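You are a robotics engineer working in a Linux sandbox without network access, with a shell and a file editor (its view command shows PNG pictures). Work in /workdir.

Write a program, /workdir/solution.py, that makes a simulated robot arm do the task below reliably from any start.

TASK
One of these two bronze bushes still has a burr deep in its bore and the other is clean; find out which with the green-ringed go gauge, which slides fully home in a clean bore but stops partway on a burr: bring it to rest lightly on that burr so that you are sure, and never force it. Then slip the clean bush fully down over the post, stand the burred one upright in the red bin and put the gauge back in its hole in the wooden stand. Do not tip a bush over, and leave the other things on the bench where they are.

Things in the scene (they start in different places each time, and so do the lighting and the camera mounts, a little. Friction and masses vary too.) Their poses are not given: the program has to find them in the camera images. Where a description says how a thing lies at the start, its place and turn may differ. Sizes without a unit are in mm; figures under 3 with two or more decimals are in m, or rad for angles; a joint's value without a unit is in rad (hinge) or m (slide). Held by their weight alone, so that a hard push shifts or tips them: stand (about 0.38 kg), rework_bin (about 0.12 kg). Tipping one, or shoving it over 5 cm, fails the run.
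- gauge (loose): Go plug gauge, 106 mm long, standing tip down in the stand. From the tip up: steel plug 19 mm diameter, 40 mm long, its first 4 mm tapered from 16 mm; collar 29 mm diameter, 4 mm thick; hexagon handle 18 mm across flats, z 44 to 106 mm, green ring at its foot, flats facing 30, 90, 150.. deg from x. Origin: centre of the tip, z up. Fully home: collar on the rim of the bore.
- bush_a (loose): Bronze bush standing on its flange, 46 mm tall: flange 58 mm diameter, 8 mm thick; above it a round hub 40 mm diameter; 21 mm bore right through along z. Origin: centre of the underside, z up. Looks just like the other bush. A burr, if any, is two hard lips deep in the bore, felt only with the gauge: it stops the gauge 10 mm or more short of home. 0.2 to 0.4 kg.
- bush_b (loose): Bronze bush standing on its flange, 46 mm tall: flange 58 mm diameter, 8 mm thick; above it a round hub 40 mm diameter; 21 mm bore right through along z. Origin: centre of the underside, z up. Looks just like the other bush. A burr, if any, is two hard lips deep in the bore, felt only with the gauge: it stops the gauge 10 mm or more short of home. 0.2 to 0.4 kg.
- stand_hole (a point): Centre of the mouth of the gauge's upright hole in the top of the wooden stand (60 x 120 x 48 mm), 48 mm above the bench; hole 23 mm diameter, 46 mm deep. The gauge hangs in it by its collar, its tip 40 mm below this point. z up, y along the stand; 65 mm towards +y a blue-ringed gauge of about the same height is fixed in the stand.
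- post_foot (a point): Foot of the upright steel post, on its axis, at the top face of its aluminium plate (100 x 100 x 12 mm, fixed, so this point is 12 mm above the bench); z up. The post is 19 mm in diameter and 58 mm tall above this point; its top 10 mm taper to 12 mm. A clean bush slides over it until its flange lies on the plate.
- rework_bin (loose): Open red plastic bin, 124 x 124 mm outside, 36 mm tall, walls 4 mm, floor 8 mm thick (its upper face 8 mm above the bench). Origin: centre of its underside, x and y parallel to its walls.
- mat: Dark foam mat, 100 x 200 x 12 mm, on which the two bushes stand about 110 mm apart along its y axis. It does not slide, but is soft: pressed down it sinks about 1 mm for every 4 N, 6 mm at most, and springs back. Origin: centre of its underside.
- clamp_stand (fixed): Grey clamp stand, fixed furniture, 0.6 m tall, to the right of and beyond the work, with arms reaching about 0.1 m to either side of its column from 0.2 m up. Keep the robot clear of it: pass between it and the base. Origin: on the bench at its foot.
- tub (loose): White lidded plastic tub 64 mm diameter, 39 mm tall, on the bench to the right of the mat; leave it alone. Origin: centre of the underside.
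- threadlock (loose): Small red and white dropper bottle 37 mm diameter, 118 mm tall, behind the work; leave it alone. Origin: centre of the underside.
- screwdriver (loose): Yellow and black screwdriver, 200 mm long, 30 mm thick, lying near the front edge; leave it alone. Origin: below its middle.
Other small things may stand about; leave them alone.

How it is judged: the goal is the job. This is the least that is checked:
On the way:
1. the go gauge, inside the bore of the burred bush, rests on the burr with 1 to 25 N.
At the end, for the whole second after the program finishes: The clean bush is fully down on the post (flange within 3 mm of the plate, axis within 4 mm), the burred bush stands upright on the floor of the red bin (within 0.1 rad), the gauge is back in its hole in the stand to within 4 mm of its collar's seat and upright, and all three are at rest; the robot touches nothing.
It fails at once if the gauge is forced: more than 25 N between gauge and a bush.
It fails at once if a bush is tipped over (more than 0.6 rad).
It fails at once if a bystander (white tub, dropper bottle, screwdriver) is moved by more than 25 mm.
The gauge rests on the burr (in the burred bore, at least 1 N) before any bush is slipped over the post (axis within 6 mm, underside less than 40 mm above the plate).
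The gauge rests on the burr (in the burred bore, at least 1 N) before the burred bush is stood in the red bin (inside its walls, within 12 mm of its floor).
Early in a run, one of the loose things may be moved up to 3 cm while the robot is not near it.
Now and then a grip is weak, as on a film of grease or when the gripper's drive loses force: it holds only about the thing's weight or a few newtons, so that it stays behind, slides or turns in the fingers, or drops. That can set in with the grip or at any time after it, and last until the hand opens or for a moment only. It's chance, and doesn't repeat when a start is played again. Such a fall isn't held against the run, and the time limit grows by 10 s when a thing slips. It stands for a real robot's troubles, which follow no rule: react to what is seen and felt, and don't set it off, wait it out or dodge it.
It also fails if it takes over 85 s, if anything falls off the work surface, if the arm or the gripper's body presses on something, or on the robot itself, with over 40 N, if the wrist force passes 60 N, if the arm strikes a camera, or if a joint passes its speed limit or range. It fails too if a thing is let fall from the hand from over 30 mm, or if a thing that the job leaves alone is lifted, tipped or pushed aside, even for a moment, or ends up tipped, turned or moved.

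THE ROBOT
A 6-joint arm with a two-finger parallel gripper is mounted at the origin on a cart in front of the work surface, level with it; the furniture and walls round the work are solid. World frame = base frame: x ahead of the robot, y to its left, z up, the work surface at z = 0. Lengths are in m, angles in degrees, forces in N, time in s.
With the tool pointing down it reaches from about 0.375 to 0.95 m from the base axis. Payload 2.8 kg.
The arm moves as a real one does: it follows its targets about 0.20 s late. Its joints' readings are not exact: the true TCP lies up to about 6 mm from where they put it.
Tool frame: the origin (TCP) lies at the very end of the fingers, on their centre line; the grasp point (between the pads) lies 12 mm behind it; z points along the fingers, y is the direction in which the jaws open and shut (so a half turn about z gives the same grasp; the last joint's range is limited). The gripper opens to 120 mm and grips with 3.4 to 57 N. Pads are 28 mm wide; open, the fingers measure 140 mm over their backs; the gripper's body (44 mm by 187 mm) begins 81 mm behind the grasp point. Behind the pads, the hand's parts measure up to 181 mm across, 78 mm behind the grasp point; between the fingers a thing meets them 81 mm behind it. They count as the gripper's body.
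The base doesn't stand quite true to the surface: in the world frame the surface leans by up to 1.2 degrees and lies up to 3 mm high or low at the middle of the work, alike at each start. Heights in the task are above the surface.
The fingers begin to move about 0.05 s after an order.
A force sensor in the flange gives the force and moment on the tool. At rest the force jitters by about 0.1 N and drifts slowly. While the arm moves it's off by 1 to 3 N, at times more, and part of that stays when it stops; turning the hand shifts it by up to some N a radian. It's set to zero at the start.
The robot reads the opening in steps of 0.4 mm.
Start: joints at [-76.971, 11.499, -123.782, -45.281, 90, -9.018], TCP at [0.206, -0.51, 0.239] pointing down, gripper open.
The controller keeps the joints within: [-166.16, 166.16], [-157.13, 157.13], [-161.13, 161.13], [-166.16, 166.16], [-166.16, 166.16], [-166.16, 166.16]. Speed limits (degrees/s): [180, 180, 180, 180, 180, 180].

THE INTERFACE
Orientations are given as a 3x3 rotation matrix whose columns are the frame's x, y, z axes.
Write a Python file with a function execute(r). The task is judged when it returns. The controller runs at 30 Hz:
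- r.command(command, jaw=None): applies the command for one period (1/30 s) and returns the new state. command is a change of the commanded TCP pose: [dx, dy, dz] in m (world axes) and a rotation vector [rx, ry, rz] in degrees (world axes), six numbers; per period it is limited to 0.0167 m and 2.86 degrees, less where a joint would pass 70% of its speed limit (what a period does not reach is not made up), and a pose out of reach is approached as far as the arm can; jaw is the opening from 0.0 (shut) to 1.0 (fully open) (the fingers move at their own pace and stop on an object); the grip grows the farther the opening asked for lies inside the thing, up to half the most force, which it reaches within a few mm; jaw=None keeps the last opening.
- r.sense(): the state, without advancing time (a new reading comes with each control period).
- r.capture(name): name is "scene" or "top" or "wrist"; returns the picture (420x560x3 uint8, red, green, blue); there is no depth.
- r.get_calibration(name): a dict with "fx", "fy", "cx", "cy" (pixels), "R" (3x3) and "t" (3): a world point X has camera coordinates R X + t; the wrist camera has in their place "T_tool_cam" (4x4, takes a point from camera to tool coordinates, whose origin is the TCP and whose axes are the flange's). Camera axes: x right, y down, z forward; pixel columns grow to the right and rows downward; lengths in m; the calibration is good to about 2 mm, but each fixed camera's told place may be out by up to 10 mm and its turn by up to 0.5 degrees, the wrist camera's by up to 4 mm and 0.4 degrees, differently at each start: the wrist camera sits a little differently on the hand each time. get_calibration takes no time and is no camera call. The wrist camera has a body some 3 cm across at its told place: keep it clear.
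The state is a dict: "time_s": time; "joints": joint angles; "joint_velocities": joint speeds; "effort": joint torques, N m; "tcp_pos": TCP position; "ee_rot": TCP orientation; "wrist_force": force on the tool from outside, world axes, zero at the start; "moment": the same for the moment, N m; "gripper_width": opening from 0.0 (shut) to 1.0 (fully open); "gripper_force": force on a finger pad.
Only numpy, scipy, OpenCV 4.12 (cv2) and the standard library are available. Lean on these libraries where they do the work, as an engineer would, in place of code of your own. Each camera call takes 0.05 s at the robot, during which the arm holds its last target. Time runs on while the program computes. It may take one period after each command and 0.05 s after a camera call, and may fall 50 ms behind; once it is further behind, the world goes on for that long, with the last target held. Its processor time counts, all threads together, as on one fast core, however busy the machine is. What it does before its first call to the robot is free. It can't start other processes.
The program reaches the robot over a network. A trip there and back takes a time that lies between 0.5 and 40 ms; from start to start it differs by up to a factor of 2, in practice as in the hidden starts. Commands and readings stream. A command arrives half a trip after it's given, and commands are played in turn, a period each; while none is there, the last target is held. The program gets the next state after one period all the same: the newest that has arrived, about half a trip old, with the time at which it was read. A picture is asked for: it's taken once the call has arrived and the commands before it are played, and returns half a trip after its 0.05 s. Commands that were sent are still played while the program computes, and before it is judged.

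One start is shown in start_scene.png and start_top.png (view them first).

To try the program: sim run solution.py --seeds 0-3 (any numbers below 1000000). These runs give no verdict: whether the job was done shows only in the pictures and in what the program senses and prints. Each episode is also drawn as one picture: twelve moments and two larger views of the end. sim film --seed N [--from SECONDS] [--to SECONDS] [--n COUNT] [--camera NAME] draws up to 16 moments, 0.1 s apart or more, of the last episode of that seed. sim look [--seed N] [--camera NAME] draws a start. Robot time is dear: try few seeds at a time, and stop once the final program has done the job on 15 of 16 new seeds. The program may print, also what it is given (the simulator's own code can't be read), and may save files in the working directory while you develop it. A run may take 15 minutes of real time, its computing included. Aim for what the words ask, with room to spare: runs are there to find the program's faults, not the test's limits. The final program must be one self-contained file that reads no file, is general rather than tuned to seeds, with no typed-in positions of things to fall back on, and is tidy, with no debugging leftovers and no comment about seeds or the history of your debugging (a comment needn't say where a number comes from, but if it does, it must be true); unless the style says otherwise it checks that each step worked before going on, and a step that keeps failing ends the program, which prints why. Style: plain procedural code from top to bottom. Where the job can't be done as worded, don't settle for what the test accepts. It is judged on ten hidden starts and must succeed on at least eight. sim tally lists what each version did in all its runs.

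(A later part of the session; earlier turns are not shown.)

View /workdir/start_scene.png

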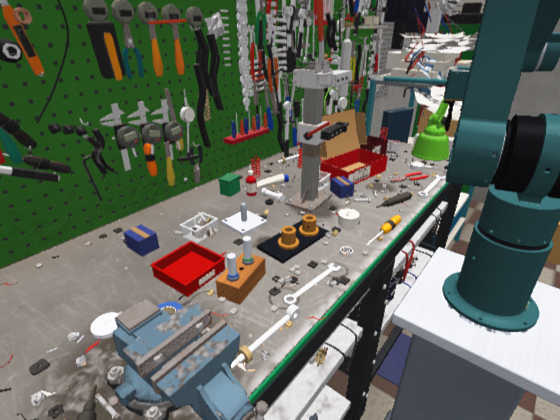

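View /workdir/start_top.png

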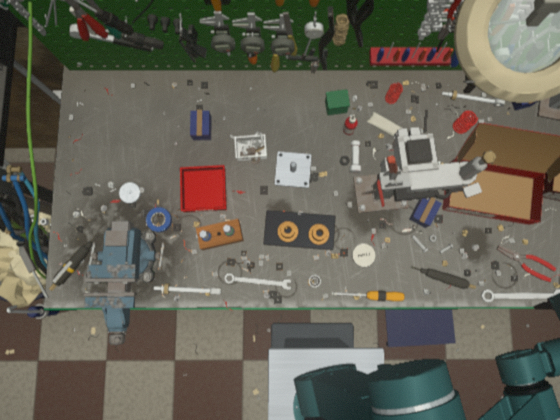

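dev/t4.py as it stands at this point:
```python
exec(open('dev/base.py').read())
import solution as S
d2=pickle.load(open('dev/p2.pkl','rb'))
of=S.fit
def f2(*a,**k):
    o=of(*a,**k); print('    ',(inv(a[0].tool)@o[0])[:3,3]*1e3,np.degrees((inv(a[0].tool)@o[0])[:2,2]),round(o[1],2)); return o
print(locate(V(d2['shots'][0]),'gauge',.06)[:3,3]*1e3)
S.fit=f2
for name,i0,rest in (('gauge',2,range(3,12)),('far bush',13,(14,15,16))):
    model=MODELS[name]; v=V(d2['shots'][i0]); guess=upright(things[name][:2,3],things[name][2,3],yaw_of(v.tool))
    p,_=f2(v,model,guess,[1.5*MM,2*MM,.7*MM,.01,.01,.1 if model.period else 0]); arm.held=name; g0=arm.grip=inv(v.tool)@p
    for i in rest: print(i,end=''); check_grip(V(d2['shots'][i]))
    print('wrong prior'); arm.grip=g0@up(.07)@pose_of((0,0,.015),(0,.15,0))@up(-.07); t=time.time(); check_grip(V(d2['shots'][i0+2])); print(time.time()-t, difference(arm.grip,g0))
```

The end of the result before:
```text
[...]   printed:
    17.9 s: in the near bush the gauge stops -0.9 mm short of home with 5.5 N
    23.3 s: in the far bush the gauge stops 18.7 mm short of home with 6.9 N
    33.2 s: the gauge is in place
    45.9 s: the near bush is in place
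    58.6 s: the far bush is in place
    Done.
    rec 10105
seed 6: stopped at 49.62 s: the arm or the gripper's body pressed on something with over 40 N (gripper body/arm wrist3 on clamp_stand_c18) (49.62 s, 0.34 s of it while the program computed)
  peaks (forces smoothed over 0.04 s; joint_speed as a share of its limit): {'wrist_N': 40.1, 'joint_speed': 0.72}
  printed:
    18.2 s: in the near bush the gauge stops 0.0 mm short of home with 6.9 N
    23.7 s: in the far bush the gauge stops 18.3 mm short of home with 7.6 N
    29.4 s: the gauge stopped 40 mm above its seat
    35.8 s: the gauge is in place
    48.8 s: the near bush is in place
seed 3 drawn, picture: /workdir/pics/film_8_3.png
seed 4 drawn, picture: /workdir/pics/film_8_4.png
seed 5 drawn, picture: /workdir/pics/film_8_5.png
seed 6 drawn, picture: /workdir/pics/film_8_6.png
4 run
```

```bash
cd /workdir; ls -t dev/r*.txt; grep -v "check_grip  $" dev/r10530.txt | cut -c1-150; echo; grep -v "check_grip" $(ls -t dev/r*.txt | head -1) | cut -c1-150; sim film --seed 6 --from 46.5 --to 49.7 --n 6 --camera scene;  sim film --seed 6 --from 46.5 --to 49.7 --n 6 --camera top
```

View /workdir/pics/film_8_6.png

```text
dev/r10105.txt
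dev/r10530.txt
dev/r9516.txt
  0.00-  3.16 swing_in  
  7.49-  7.49 locate near bush [454.52  98.32   5.04] lean [0. 0.] yaw 0.0[0, 0.8]
  7.49-  7.49 locate far bush [435.52  11.44   6.58] lean [0. 0.] yaw 0.0[0.05, 0.9]
  7.49-  7.49 locate plate [699.05  33.19  -1.66] lean [0. 0.] yaw 0.3[0.0, 1.0, 0.53]
  7.49-  7.49 locate stand None[0.0]
  7.49-  7.49 locate near bush [454.24  97.79   6.66] lean [0. 0.] yaw 0.0[0.9]
  7.49-  7.49 locate far bush [436.12  13.15  10.62] lean [0. 0.] yaw 0.0[0.84]
  7.49-  7.49 locate plate [697.92  33.48  -2.18] lean [0. 0.] yaw 0.2[1.0]
  7.49-  7.49 locate stand None[0.48]
  7.49-  7.49 locate near bush [455.73  98.35   5.75] lean [0. 0.] yaw 0.0[0.98]
  7.49-  7.49 locate far bush None[0.49]
  7.49-  7.49 locate plate None[0.0]
  7.49-  7.49 locate stand [418.45 298.71 -10.39] lean [0. 0.] yaw 13.4[0.86]
  7.49-  7.49 calibrate  True [-0.09  0.79 -0.18] [ 0.02 -0.01  0.26] bench [-0.75 -0.55  0.  ] -6.7
  7.49-  7.49 locate stand [418.91 297.5   -0.72] lean [0. 0.] yaw 13.3[0.83]
  7.49-  7.49 locate gauge [425.77 268.4    8.49] lean [0. 0.] yaw 25.9[0.0, 1.0, 0.48]
  7.49-  8.23 travel  
  9.00-  9.00 locate gauge [425.73 268.13   8.95] lean [0. 0.] yaw 25.9[0.91]
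  9.27- 10.17    slide v0.06 False err max 0.8 end 0.1 side 1.3 Fz -1.3..-0.1 grip 0
 10.47- 10.80 close_on gauge [ 0.04  0.1  67.58] lean [0.7 0.1] yaw 0.9[0.94]
 10.80- 11.10    slide v0.04 False err max 2.2 end 2.2 side 1.4 Fz -3.6..1.1 grip 28
 11.37- 11.46 check_grip  [ 0.04  0.1  67.58] lean [0.7 0.1] yaw 0.9[0.86]
  7.49- 11.46 pick gauge 
 11.46- 12.06    slide v0.045 False err max 1.9 end 1.9 side 1.4 Fz -1.3..0.3 grip 28
 12.39- 12.48 check_grip  [ 0.04  0.1  67.58] lean [0.7 0.1] yaw 0.9[0.91]
 11.46- 12.48 withdraw  
 12.62- 12.71 check_grip  [ 0.04  0.1  67.58] lean [0.7 0.1] yaw 0.9[0.95]
 12.48- 13.57 travel  
 14.13- 14.13 check_grip  [ 0.04  0.1  67.58] lean [0.7 0.1] yaw 0.9[0.89]
 14.13- 14.13 locate near bush [454.77  96.95  12.94] lean [0. 0.] yaw 0.0[0.83]
 14.20- 14.70    slide v0.04 False err max 3.0 end 0.2 side 1.1 Fz -1.1..1.1 grip 28
 14.70- 16.37    slide v0.02 True err max 1.0 end 0.8 side 1.8 Fz -0.7..5.9 grip 28
 16.83- 16.93 check_grip  [ 0.04  0.1  67.58] lean [0.7 0.1] yaw 0.9[0.94]
 14.70- 16.93 press  h 16.4 F 7.9 trim [-0.07  0.06]
 17.23- 17.73    slide v0.045 False err max 1.6 end 1.3 side 3.3 Fz -9.8..0.3 grip 28
 18.06- 18.15 check_grip  [ 0.04  0.1  67.58] lean [0.7 0.1] yaw 0.9[0.94]
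 17.23- 18.15 withdraw  
 18.15- 19.65 travel  
 20.02- 20.02 check_grip  [ 0.04  0.1  67.58] lean [0.7 0.1] yaw 0.9[0.95]
 20.02- 20.02 locate stand [419.39 297.42  -0.68] lean [0. 0.] yaw 13.8[0.91]
 20.08- 20.58    slide v0.04 False err max 2.3 end 0.7 side 1.1 Fz -0.0..1.5 grip 28
 20.62- 22.68    slide v0.02 False err max 3.3 end 2.8 side 2.2 Fz -0.7..1.0 grip 28
 22.68- 23.18    slide v0.012 True err max 3.0 end 2.3 side 3.7 Fz -0.8..6.1 grip 28
 23.65- 23.75 check_grip  [ 0.04  0.1  67.58] lean [0.7 0.1] yaw 0.9[0.92]
 20.62- 23.75 press  h 2.0 F 6.7 trim [-0.21  0.41]
 24.08- 24.52    slide v0.09 False err max 2.6 end 0.2 side 1.2 Fz -2.1..0.1 grip 0
 24.08- 24.85 withdraw  
 25.35- 25.35 locate gauge [429.32 269.32  12.83] lean [0.65 0.34] yaw 25.0[1.0]
 25.62- 25.75 withdraw  
 25.75- 25.95 travel  
 26.35- 26.35 locate gauge [430.02 269.66  11.82] lean [0. 0.] yaw 24.9[1.0]
 26.62- 27.52    slide v0.06 False err max 3.8 end 1.6 side 1.5 Fz -0.8..0.9 grip 0
 27.88- 28.22 close_on gauge [-2.43  0.12 68.82] lean [0.93 0.08] yaw 0.0[0.95]
 28.22- 28.52    slide v0.04 False err max 1.4 end 1.4 side 1.0 Fz -3.5..0.4 grip 28
 28.78- 28.88 check_grip  [-2.43  0.12 68.82] lean [0.93 0.08] yaw 0.0[0.86]
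 25.75- 28.88 pick gauge 
 28.88- 29.45    slide v0.045 False err max 1.2 end 1.2 side 1.3 Fz -1.5..0.5 grip 28
 29.78- 29.88 check_grip  [-1.38  0.19 69.36] lean [0.04 0.04] yaw -0.3[0.92]
 28.88- 29.88 withdraw  
 29.88- 29.98 travel  
 30.30- 30.30 check_grip  [-1.38  0.19 69.36] lean [0.04 0.04] yaw -0.3[0.95]
 30.30- 30.30 locate stand [421.12 297.61  -0.74] lean [0. 0.] yaw 15.2[0.89]
 30.40- 30.90    slide v0.04 False err max 0.7 end 0.6 side 1.2 Fz -0.3..2.4 grip 28
 31.27- 33.33    slide v0.02 False err max 1.5 end 1.4 side 1.3 Fz -0.8..1.3 grip 28
 33.33- 33.83    slide v0.012 True err max 2.5 end 2.1 side 1.2 Fz -0.8..6.0 grip 28
 34.30- 34.39 check_grip  [-2.83  0.18 69.18] lean [1.11 0.03] yaw -0.3[0.95]
 31.27- 34.39 press  h 3.0 F 7.7 trim [-1.92 -1.5 ]
 34.39- 35.23    slide v0.045 False err max 3.6 end 0.7 side 2.3 Fz -9.0..0.2 grip 28
 35.56- 35.65 check_grip  [-2.83  0.18 69.18] lean [1.11 0.03] yaw -0.3[0.91]
 34.39- 35.65 withdraw  
 35.65- 35.65 withdraw  
 35.65- 35.72 travel  
 36.21- 36.21 check_grip  [-2.83  0.18 69.18] lean [1.11 0.03] yaw -0.3[0.92]
 36.21- 36.21 locate stand [420.16 297.02  -0.75] lean [0. 0.] yaw 14.3[0.91]
 36.31- 36.81    slide v0.04 False err max 3.4 end 1.4 side 1.2 Fz 0.1..1.4 grip 28
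 38.31- 40.38    slide v0.02 False err max 2.8 end 1.6 side 1.5 Fz -1.0..0.6 grip 28
 40.38- 40.74    slide v0.012 True err max 3.2 end 1.0 side 2.0 Fz -0.4..4.3 grip 28
 41.21- 41.30 check_grip  [-5.29  0.17 68.68] lean [2.7  0.03] yaw -0.0[0.97]
 38.31- 41.30 press  h 3.4 F 5.0 trim [1.67 0.92]
 41.93- 42.19 close_on gauge [-3.55  0.25 68.09] lean [ 0.9  -0.03] yaw 0.2[0.97]
 42.19- 42.73    slide v0.012 True err max 3.8 end 3.8 side 1.4 Fz -1.5..8.3 grip 28
 43.19- 43.29 check_grip  [-3.55  0.25 68.09] lean [ 0.9  -0.03] yaw 0.2[0.95]
 42.19- 43.29 press  h 3.1 F 4.8 trim [-1.7  -1.34]
 43.29- 44.16    slide v0.045 False err max 4.0 end 1.4 side 2.4 Fz -6.7..-1.0 grip 28
 44.49- 44.59 check_grip  [-3.55  0.25 68.09] lean [ 0.9  -0.03] yaw 0.2[0.94]
 43.29- 44.59 withdraw  
 44.59- 44.59 withdraw  
 44.59- 44.66 travel  
 45.16- 45.16 check_grip  [-3.55  0.25 68.09] lean [ 0.9  -0.03] yaw 0.2[0.97]
 45.16- 45.16 locate stand [419.27 296.1   -0.83] lean [0. 0.] yaw 13.3[0.92]
 45.26- 45.76    slide v0.04 False err max 3.3 end 0.6 side 1.4 Fz -0.1..1.7 grip 28
 46.66- 48.73    slide v0.02 False err max 3.0 end 1.9 side 1.7 Fz -0.5..1.0 grip 28
 48.73- 49.16    slide v0.012 True err max 1.2 end 0.5 side 3.3 Fz -0.3..12.1 grip 28
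 49.62- 49.73 check_grip  [-4.57  0.26 68.04] lean [ 1.62 -0.02] yaw 0.3[0.95]
 46.66- 49.73 press  h 3.2 F 15.6 trim [ 0.05 -0.38]

  0.00-  3.32 swing_in  
  7.40-  7.40 locate near bush [483.47 141.67   8.78] lean [0. 0.] yaw 0.0[0, 0.73, 0.73]
  7.40-  7.40 locate far bush [463.89  49.65   8.72] lean [0. 0.] yaw 0.0[0.81]
  7.40-  7.40 locate plate [570.62 342.43  -5.15] lean [0. 0.] yaw 4.1[1.0]
  7.40-  7.40 locate stand None[0.0]
  7.40-  7.40 locate near bush [483.87 145.31   6.94] lean [0. 0.] yaw 0.0[0.88]
  7.40-  7.40 locate far bush None[0.0]
  7.40-  7.40 locate plate [571.16 346.9   -7.22] lean [0. 0.] yaw 4.1[1.0]
  7.40-  7.40 locate stand [454.75 328.48  -8.91] lean [0. 0.] yaw 176.5[0.81]
  7.40-  7.40 locate near bush [484.   143.27   7.1 ] lean [0. 0.] yaw 0.0[0.96]
  7.40-  7.40 locate far bush None[0.59]
  7.40-  7.40 locate plate [571.88 344.77  -5.41] lean [0. 0.] yaw 3.9[0.98]
  7.40-  7.40 locate stand [455.39 326.47  -9.1 ] lean [0. 0.] yaw 176.6[0.91]
  7.40-  7.40 calibrate  True [-2.43 -0.02 -0.72] [-0.01 -0.08 -0.03] bench [-0.83 -0.98 -0.  ] -4.5
  7.40-  7.40 locate stand [453.73 326.46  -0.73] lean [0. 0.] yaw 176.8[0.91]
  7.40-  7.40 locate gauge [452.02 296.31   7.48] lean [0. 0.] yaw -177.2[0.0, 0.55, 0.9]
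  7.40-  8.02 travel  
  8.68-  8.68 locate gauge [451.65 296.08   7.33] lean [0. 0.] yaw 179.8[1.0]
  8.95-  9.85    slide v0.06 False err max 1.0 end 0.2 side 1.2 Fz -0.9..1.0 grip 0
 10.15- 10.48 close_on gauge [-0.09 -0.05 67.13] lean [0.44 0.29] yaw 0.1[0.98]
 10.48- 10.78    slide v0.04 False err max 1.9 end 1.9 side 1.1 Fz -2.3..1.3 grip 28
  7.40- 11.14 pick gauge 
 11.14- 11.78    slide v0.045 False err max 3.3 end 1.3 side 1.0 Fz -1.1..0.9 grip 28
 11.14- 12.20 withdraw  
 12.20- 13.23 travel  
 13.80- 13.80 locate near bush [482.23 143.12  12.8 ] lean [0. 0.] yaw 0.0[0.78]
 13.87- 14.37    slide v0.04 False err max 2.9 end 0.2 side 1.5 Fz -0.4..1.2 grip 28
 14.37- 16.43    slide v0.02 False err max 1.7 end 1.6 side 1.9 Fz -0.3..1.5 grip 28
 16.43- 17.37    slide v0.012 True err max 3.5 end 3.5 side 2.8 Fz -0.1..4.1 grip 28
 14.37- 17.93 press  h -2.3 F 5.5 trim [-1.62 -0.37]
 17.93- 18.86    slide v0.045 False err max 3.6 end 1.3 side 2.7 Fz -6.2..-0.4 grip 28
 17.93- 19.28 withdraw  
 19.28- 19.92 travel  
 20.45- 20.45 locate far bush [462.43  50.89  12.71] lean [0. 0.] yaw 0.0[0.76]
 20.52- 21.02    slide v0.04 False err max 3.0 end 0.2 side 1.6 Fz -0.3..1.6 grip 28
 21.02- 22.75    slide v0.02 True err max 1.1 end 0.3 side 1.2 Fz -1.0..4.9 grip 28
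 21.02- 23.32 press  h 16.9 F 6.9 trim [0.15 0.15]
 23.62- 24.12    slide v0.045 False err max 2.0 end 1.7 side 2.1 Fz -9.7..0.0 grip 28
 23.62- 24.54 withdraw  
 24.54- 26.21 travel  
 26.57- 26.57 locate stand [454.97 326.53  -0.63] lean [0. 0.] yaw -2.0[0.89]
 26.67- 27.17    slide v0.04 False err max 1.7 end 1.1 side 1.4 Fz -0.3..0.6 grip 28
 28.47- 30.53    slide v0.02 False err max 2.5 end 2.3 side 1.3 Fz -0.8..1.1 grip 28
 30.53- 31.07    slide v0.012 True err max 2.8 end 0.4 side 1.4 Fz -1.5..8.9 grip 28
 28.47- 31.63 press  h 2.0 F 12.6 trim [-0.68 -0.73]
 31.97- 32.43    slide v0.09 False err max 2.7 end 0.7 side 1.3 Fz -1.3..0.1 grip 0
 31.97- 32.77 withdraw  
 33.20- 33.20 locate gauge [453.65 296.65  10.56] lean [ 0.66 -0.09] yaw -1.1[1.0]
 33.20- 34.00 travel  
 34.56- 34.56 locate near bush [483.51 142.86  11.77] lean [0. 0.] yaw 0.0[0.88]
 35.19- 35.89    slide v0.06 False err max 2.1 end 1.1 side 1.3 Fz -0.3..1.5 grip 0
 36.19- 36.52 close_on near bush [-0.2   0.28 20.2 ] lean [0.02 0.14] yaw 0.0[0.9]
 36.52- 36.82    slide v0.04 False err max 0.5 end 0.4 side 1.3 Fz -4.8..0.7 grip 28
 33.20- 37.18 pick near bush 
 37.18- 37.18 withdraw  
 37.18- 38.92 travel  
 39.54- 39.54 locate plate [570.29 345.93   0.34] lean [0. 0.] yaw 3.8[1.0]
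 39.61- 40.11    slide v0.04 False err max 2.0 end 0.7 side 1.3 Fz -0.4..0.9 grip 28
 40.14- 43.11    slide v0.02 False err max 2.4 end 1.4 side 5.5 Fz -0.8..1.8 grip 28
 43.11- 43.84    slide v0.012 True err max 1.5 end 1.1 side 16.2 Fz -1.4..8.5 grip 28
 40.14- 44.40 press  h -0.6 F 12.5 trim [-0.7  -0.38]
 44.73- 45.17    slide v0.09 False err max 1.1 end 0.6 side 1.1 Fz -1.1..0.6 grip 0
 44.73- 45.50 withdraw  
 45.90- 45.90 locate near bush [569.87 346.38   8.02] lean [0. 0.] yaw -0.0[0.74, 0.74]
 45.90- 47.27 travel  
 47.80- 47.80 locate far bush [463.1   50.99  12.57] lean [0. 0.] yaw 0.0[0.77]
 48.07- 48.77    slide v0.06 False err max 2.7 end 1.1 side 1.9 Fz -1.2..0.6 grip 0
 49.07- 49.36 close_on far bush [-0.39  0.27 20.99] lean [0.12 0.18] yaw -0.0[0.74]
 49.36- 49.66    slide v0.04 False err max 0.5 end 0.5 side 1.8 Fz -4.9..1.6 grip 28
 45.90- 50.02 pick far bush 
 50.02- 50.02 withdraw  
 50.02- 51.58 travel  
 52.24- 52.24 locate bin [687.08  72.06  -0.62] lean [0. 0.] yaw 8.4[0.28, 1.0, 0.0]
 52.24- 52.61 travel  
 53.07- 53.07 locate bin [686.38  71.97  -0.75] lean [0. 0.] yaw 8.3[0.98]
 53.13- 53.63    slide v0.04 False err max 3.2 end 0.2 side 1.4 Fz 0.2..2.7 grip 28
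 53.63- 55.10    slide v0.02 False err max 3.2 end 0.9 side 1.2 Fz -1.1..0.8 grip 28
 55.10- 55.77    slide v0.012 True err max 2.4 end 1.4 side 2.8 Fz -1.2..5.3 grip 28
 56.33- 56.62    slide v0.012 True err max 2.0 end 2.0 side 2.0 Fz -1.2..5.1 grip 28
 53.63- 57.18 press  h -1.2 F 8.6 trim [-0.93  0.39]
 57.52- 57.82    slide v0.09 False err max 1.8 end 1.4 side 0.9 Fz -1.9..0.7 grip 0
 57.52- 58.15 withdraw  
 58.58- 58.58 locate far bush [688.14  72.26   6.51] lean [0. 0.] yaw -0.0[0.9]
picture: /workdir/pics/part_0_6.png
picture: /workdir/pics/part_1_6.png
```

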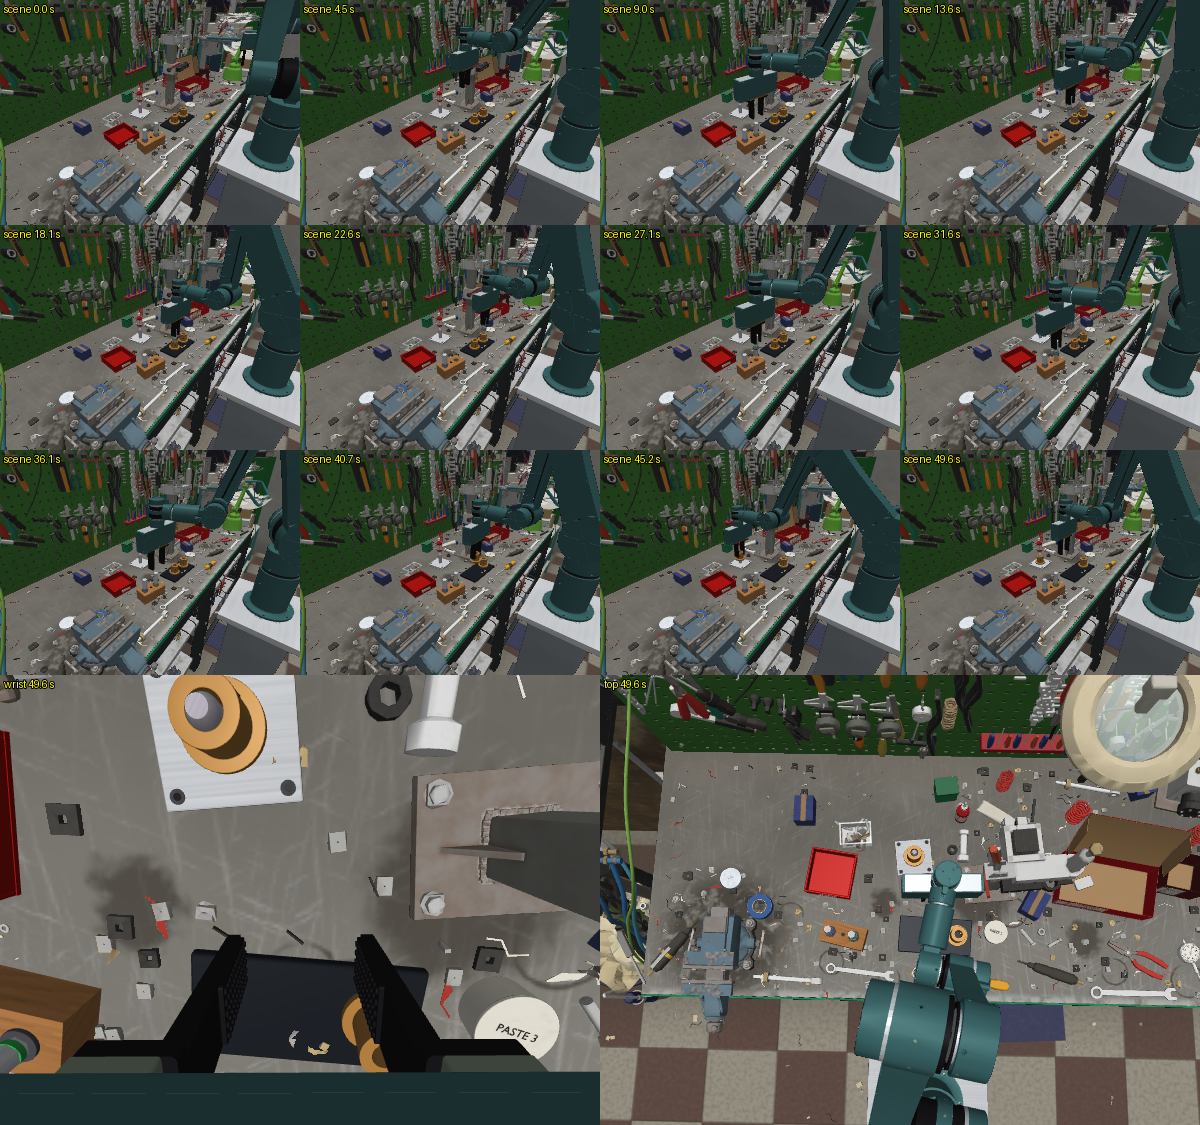

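```bash
cd /workdir; cat > dev/kin.py <<'E'
import pickle,numpy as np,cv2
from scipy.optimize import least_squares
from scipy.spatial.transform import Rotation as Rot
np.set_printoptions(precision=4, suppress=True, linewidth=170)
L=pickle.load(open('dev/p1.pkl','rb'))['log']+pickle.load(open('dev/r10105.pkl','rb'))['log']
Q=np.radians([s['joints'] for p,R,s in L])[::10]; P=np.array([s['tcp_pos'] for p,R,s in L])[::10]; RR=np.array([s['ee_rot'] for p,R,s in L])[::10]
def rot(ax,q): return Rot.from_rotvec(np.outer(q,ax)).as_matrix()
def fk(Q,x):
    # x: h,a2,a3,d4,d5,d6
    R=rot([0,0,1],Q[:,0]); p=np.zeros((len(Q),3))+[0,0,x[0]]
    R=R@rot([0,1,0],Q[:,1]); p=p+R@[0,0,x[1]]
    R=R@rot([0,-1,0],Q[:,2]); p=p+R@[0,x[3],x[2]]
    R=R@rot([0,1,0],Q[:,3]); p=p+R@[0,0,x[4]]
    R=R@rot([0,0,x[6]],Q[:,4]-np.pi/2); p=p+R@[x[5],0,0]
    R=R@rot([1,0,0],Q[:,5])@np.array([[0,0,1],[0,-1,0],[1,0,0.]])
    return p,R
if __name__=='__main__':
  for sg in (1,-1):
    o=least_squares(lambda x:(fk(Q,np.r_[x,sg])[0]-P).ravel(),[.2,.4,.4,.08,.1,.3]); p,R=fk(Q,np.r_[o.x,sg]); print(sg,o.x,abs(o.fun).max(),abs(R-RR).max())
E
python3 dev/kin.py
```

```text
1 [0.3299 0.4193 0.369  0.0862 0.1999 0.2401] 6.51404485907392e-11 7.667477763817487e-16
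-1 [ 0.0076  0.4194  0.3658  0.084   0.206  -0.0792] 0.009208996604741837 0.05675749696013225
```

```bash
cd /workdir; cat > dev/jplot.py <<'E'
import sys; sys.path.insert(0,'dev')
from kin import *
X=np.array([0.3299,0.4193,0.369,0.0862,0.1999,0.2401,1]); X[:6]=least_squares(lambda x:(fk(Q,np.r_[x,1])[0]-P).ravel(),X[:6]).x
def ik(p,R,q):
    q=q.copy()
    for it in range(4):
        def e(q): a,b=fk(q,X); return np.c_[a-p,Rot.from_matrix(b@R.transpose(0,2,1)).as_rotvec()]
        e0=e(q); J=np.stack([(e(q+1e-6*np.eye(6)[k])-e0)/1e-6 for k in range(6)],2); q-=np.linalg.solve(J,e0[...,None])[...,0]
    return q
def load(f):
    L=pickle.load(open(f,'rb'))['log']; t=np.array([s['time_s'] for p,R,s in L]); q=np.array([s['joints'] for p,R,s in L])
    qc=np.degrees(ik(np.array([l[0] for l in L]),np.array([l[1] for l in L]),np.radians(q))); return t,q,qc,np.array([s['effort'] for p,R,s in L])
def plot(t,rows,t0,t1,f='dev/m.png'):
    im=np.full((len(rows)*220,1700,3),255,np.uint8); m=(t>t0)&(t<t1)
    for i,(nm,ys,rng) in enumerate(rows):
        cv2.line(im,(0,i*220+110),(1700,i*220+110),(200,200,200)); cv2.line(im,(0,i*220),(1700,i*220),(0,0,0)); cv2.putText(im,f"{nm} +-{rng}",(5,i*220+15),0,.5,(0,0,0))
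        for y,c in zip(ys,[(0,0,255),(255,0,0),(0,150,0)]):
            cv2.polylines(im,[np.c_[(t[m]-t0)/(t1-t0)*1700,i*220+110-np.clip(y[m]/rng,-1,1)*108].astype(np.int32)],False,c)
    for k in range(int(t0)+1,int(t1)+1): cv2.putText(im,str(k),(int((k-t0)/(t1-t0)*1700),im.shape[0]-5),0,.4,(0,0,0))
    cv2.imwrite(f,im)
if __name__=='__main__':
    print(X)
    t,q,qc,ef=load('dev/p2.pkl'); rows=[]
    for j in range(5):
        d=np.interp(t-.17,t,qc[:,j]); v=np.gradient(d,t); rows.append((f"j{j+1} err(red) vcmd/10(blue) v/10",[d-q[:,j],v/10,np.gradient(q[:,j],t)/10],.6))
    rows.append(('effort 3,4',[ef[:,2]-np.median(ef[:,2]),ef[:,3]-np.median(ef[:,3])],5))
    plot(t,rows,4,32)
E
python3 dev/jplot.py
```

View /workdir/dev/m.png

```text
[0.3299 0.4193 0.369  0.0862 0.1999 0.2401 1.    ]
```

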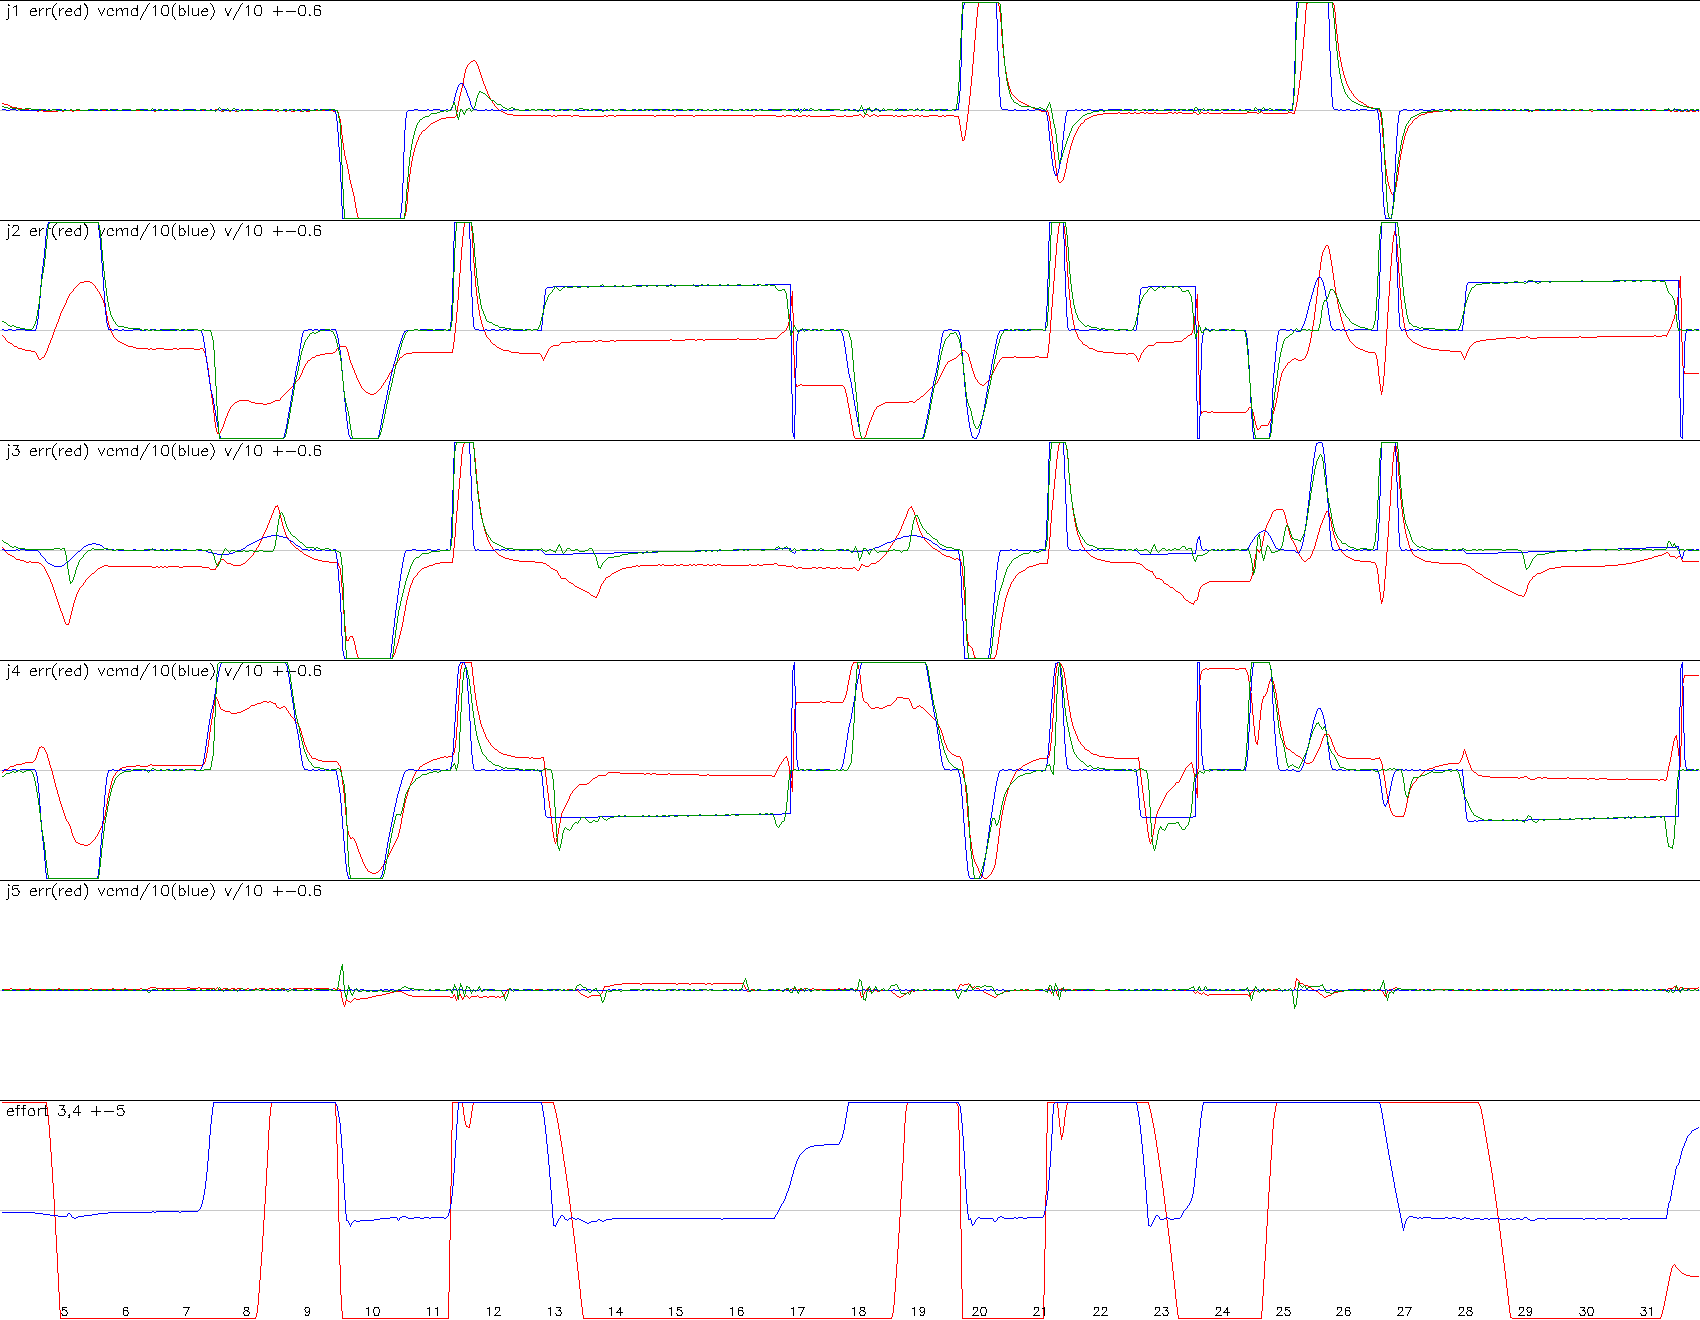

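View /workdir/pics/part_1_6.png

```bash
cd /workdir; python3 - <<'E'
import pickle,cv2,numpy as np
d=pickle.load(open('dev/p0.pkl','rb'))
a=cv2.resize(d['scene'][0][20:220,270:400,::-1],None,fx=5,fy=5,interpolation=cv2.INTER_CUBIC)
b=cv2.resize(d['top'][0][60:260,320:500,::-1],None,fx=5,fy=5,interpolation=cv2.INTER_CUBIC)
cv2.imwrite('dev/m.png',np.hstack([a,b]))
E
```

View /workdir/dev/m.png

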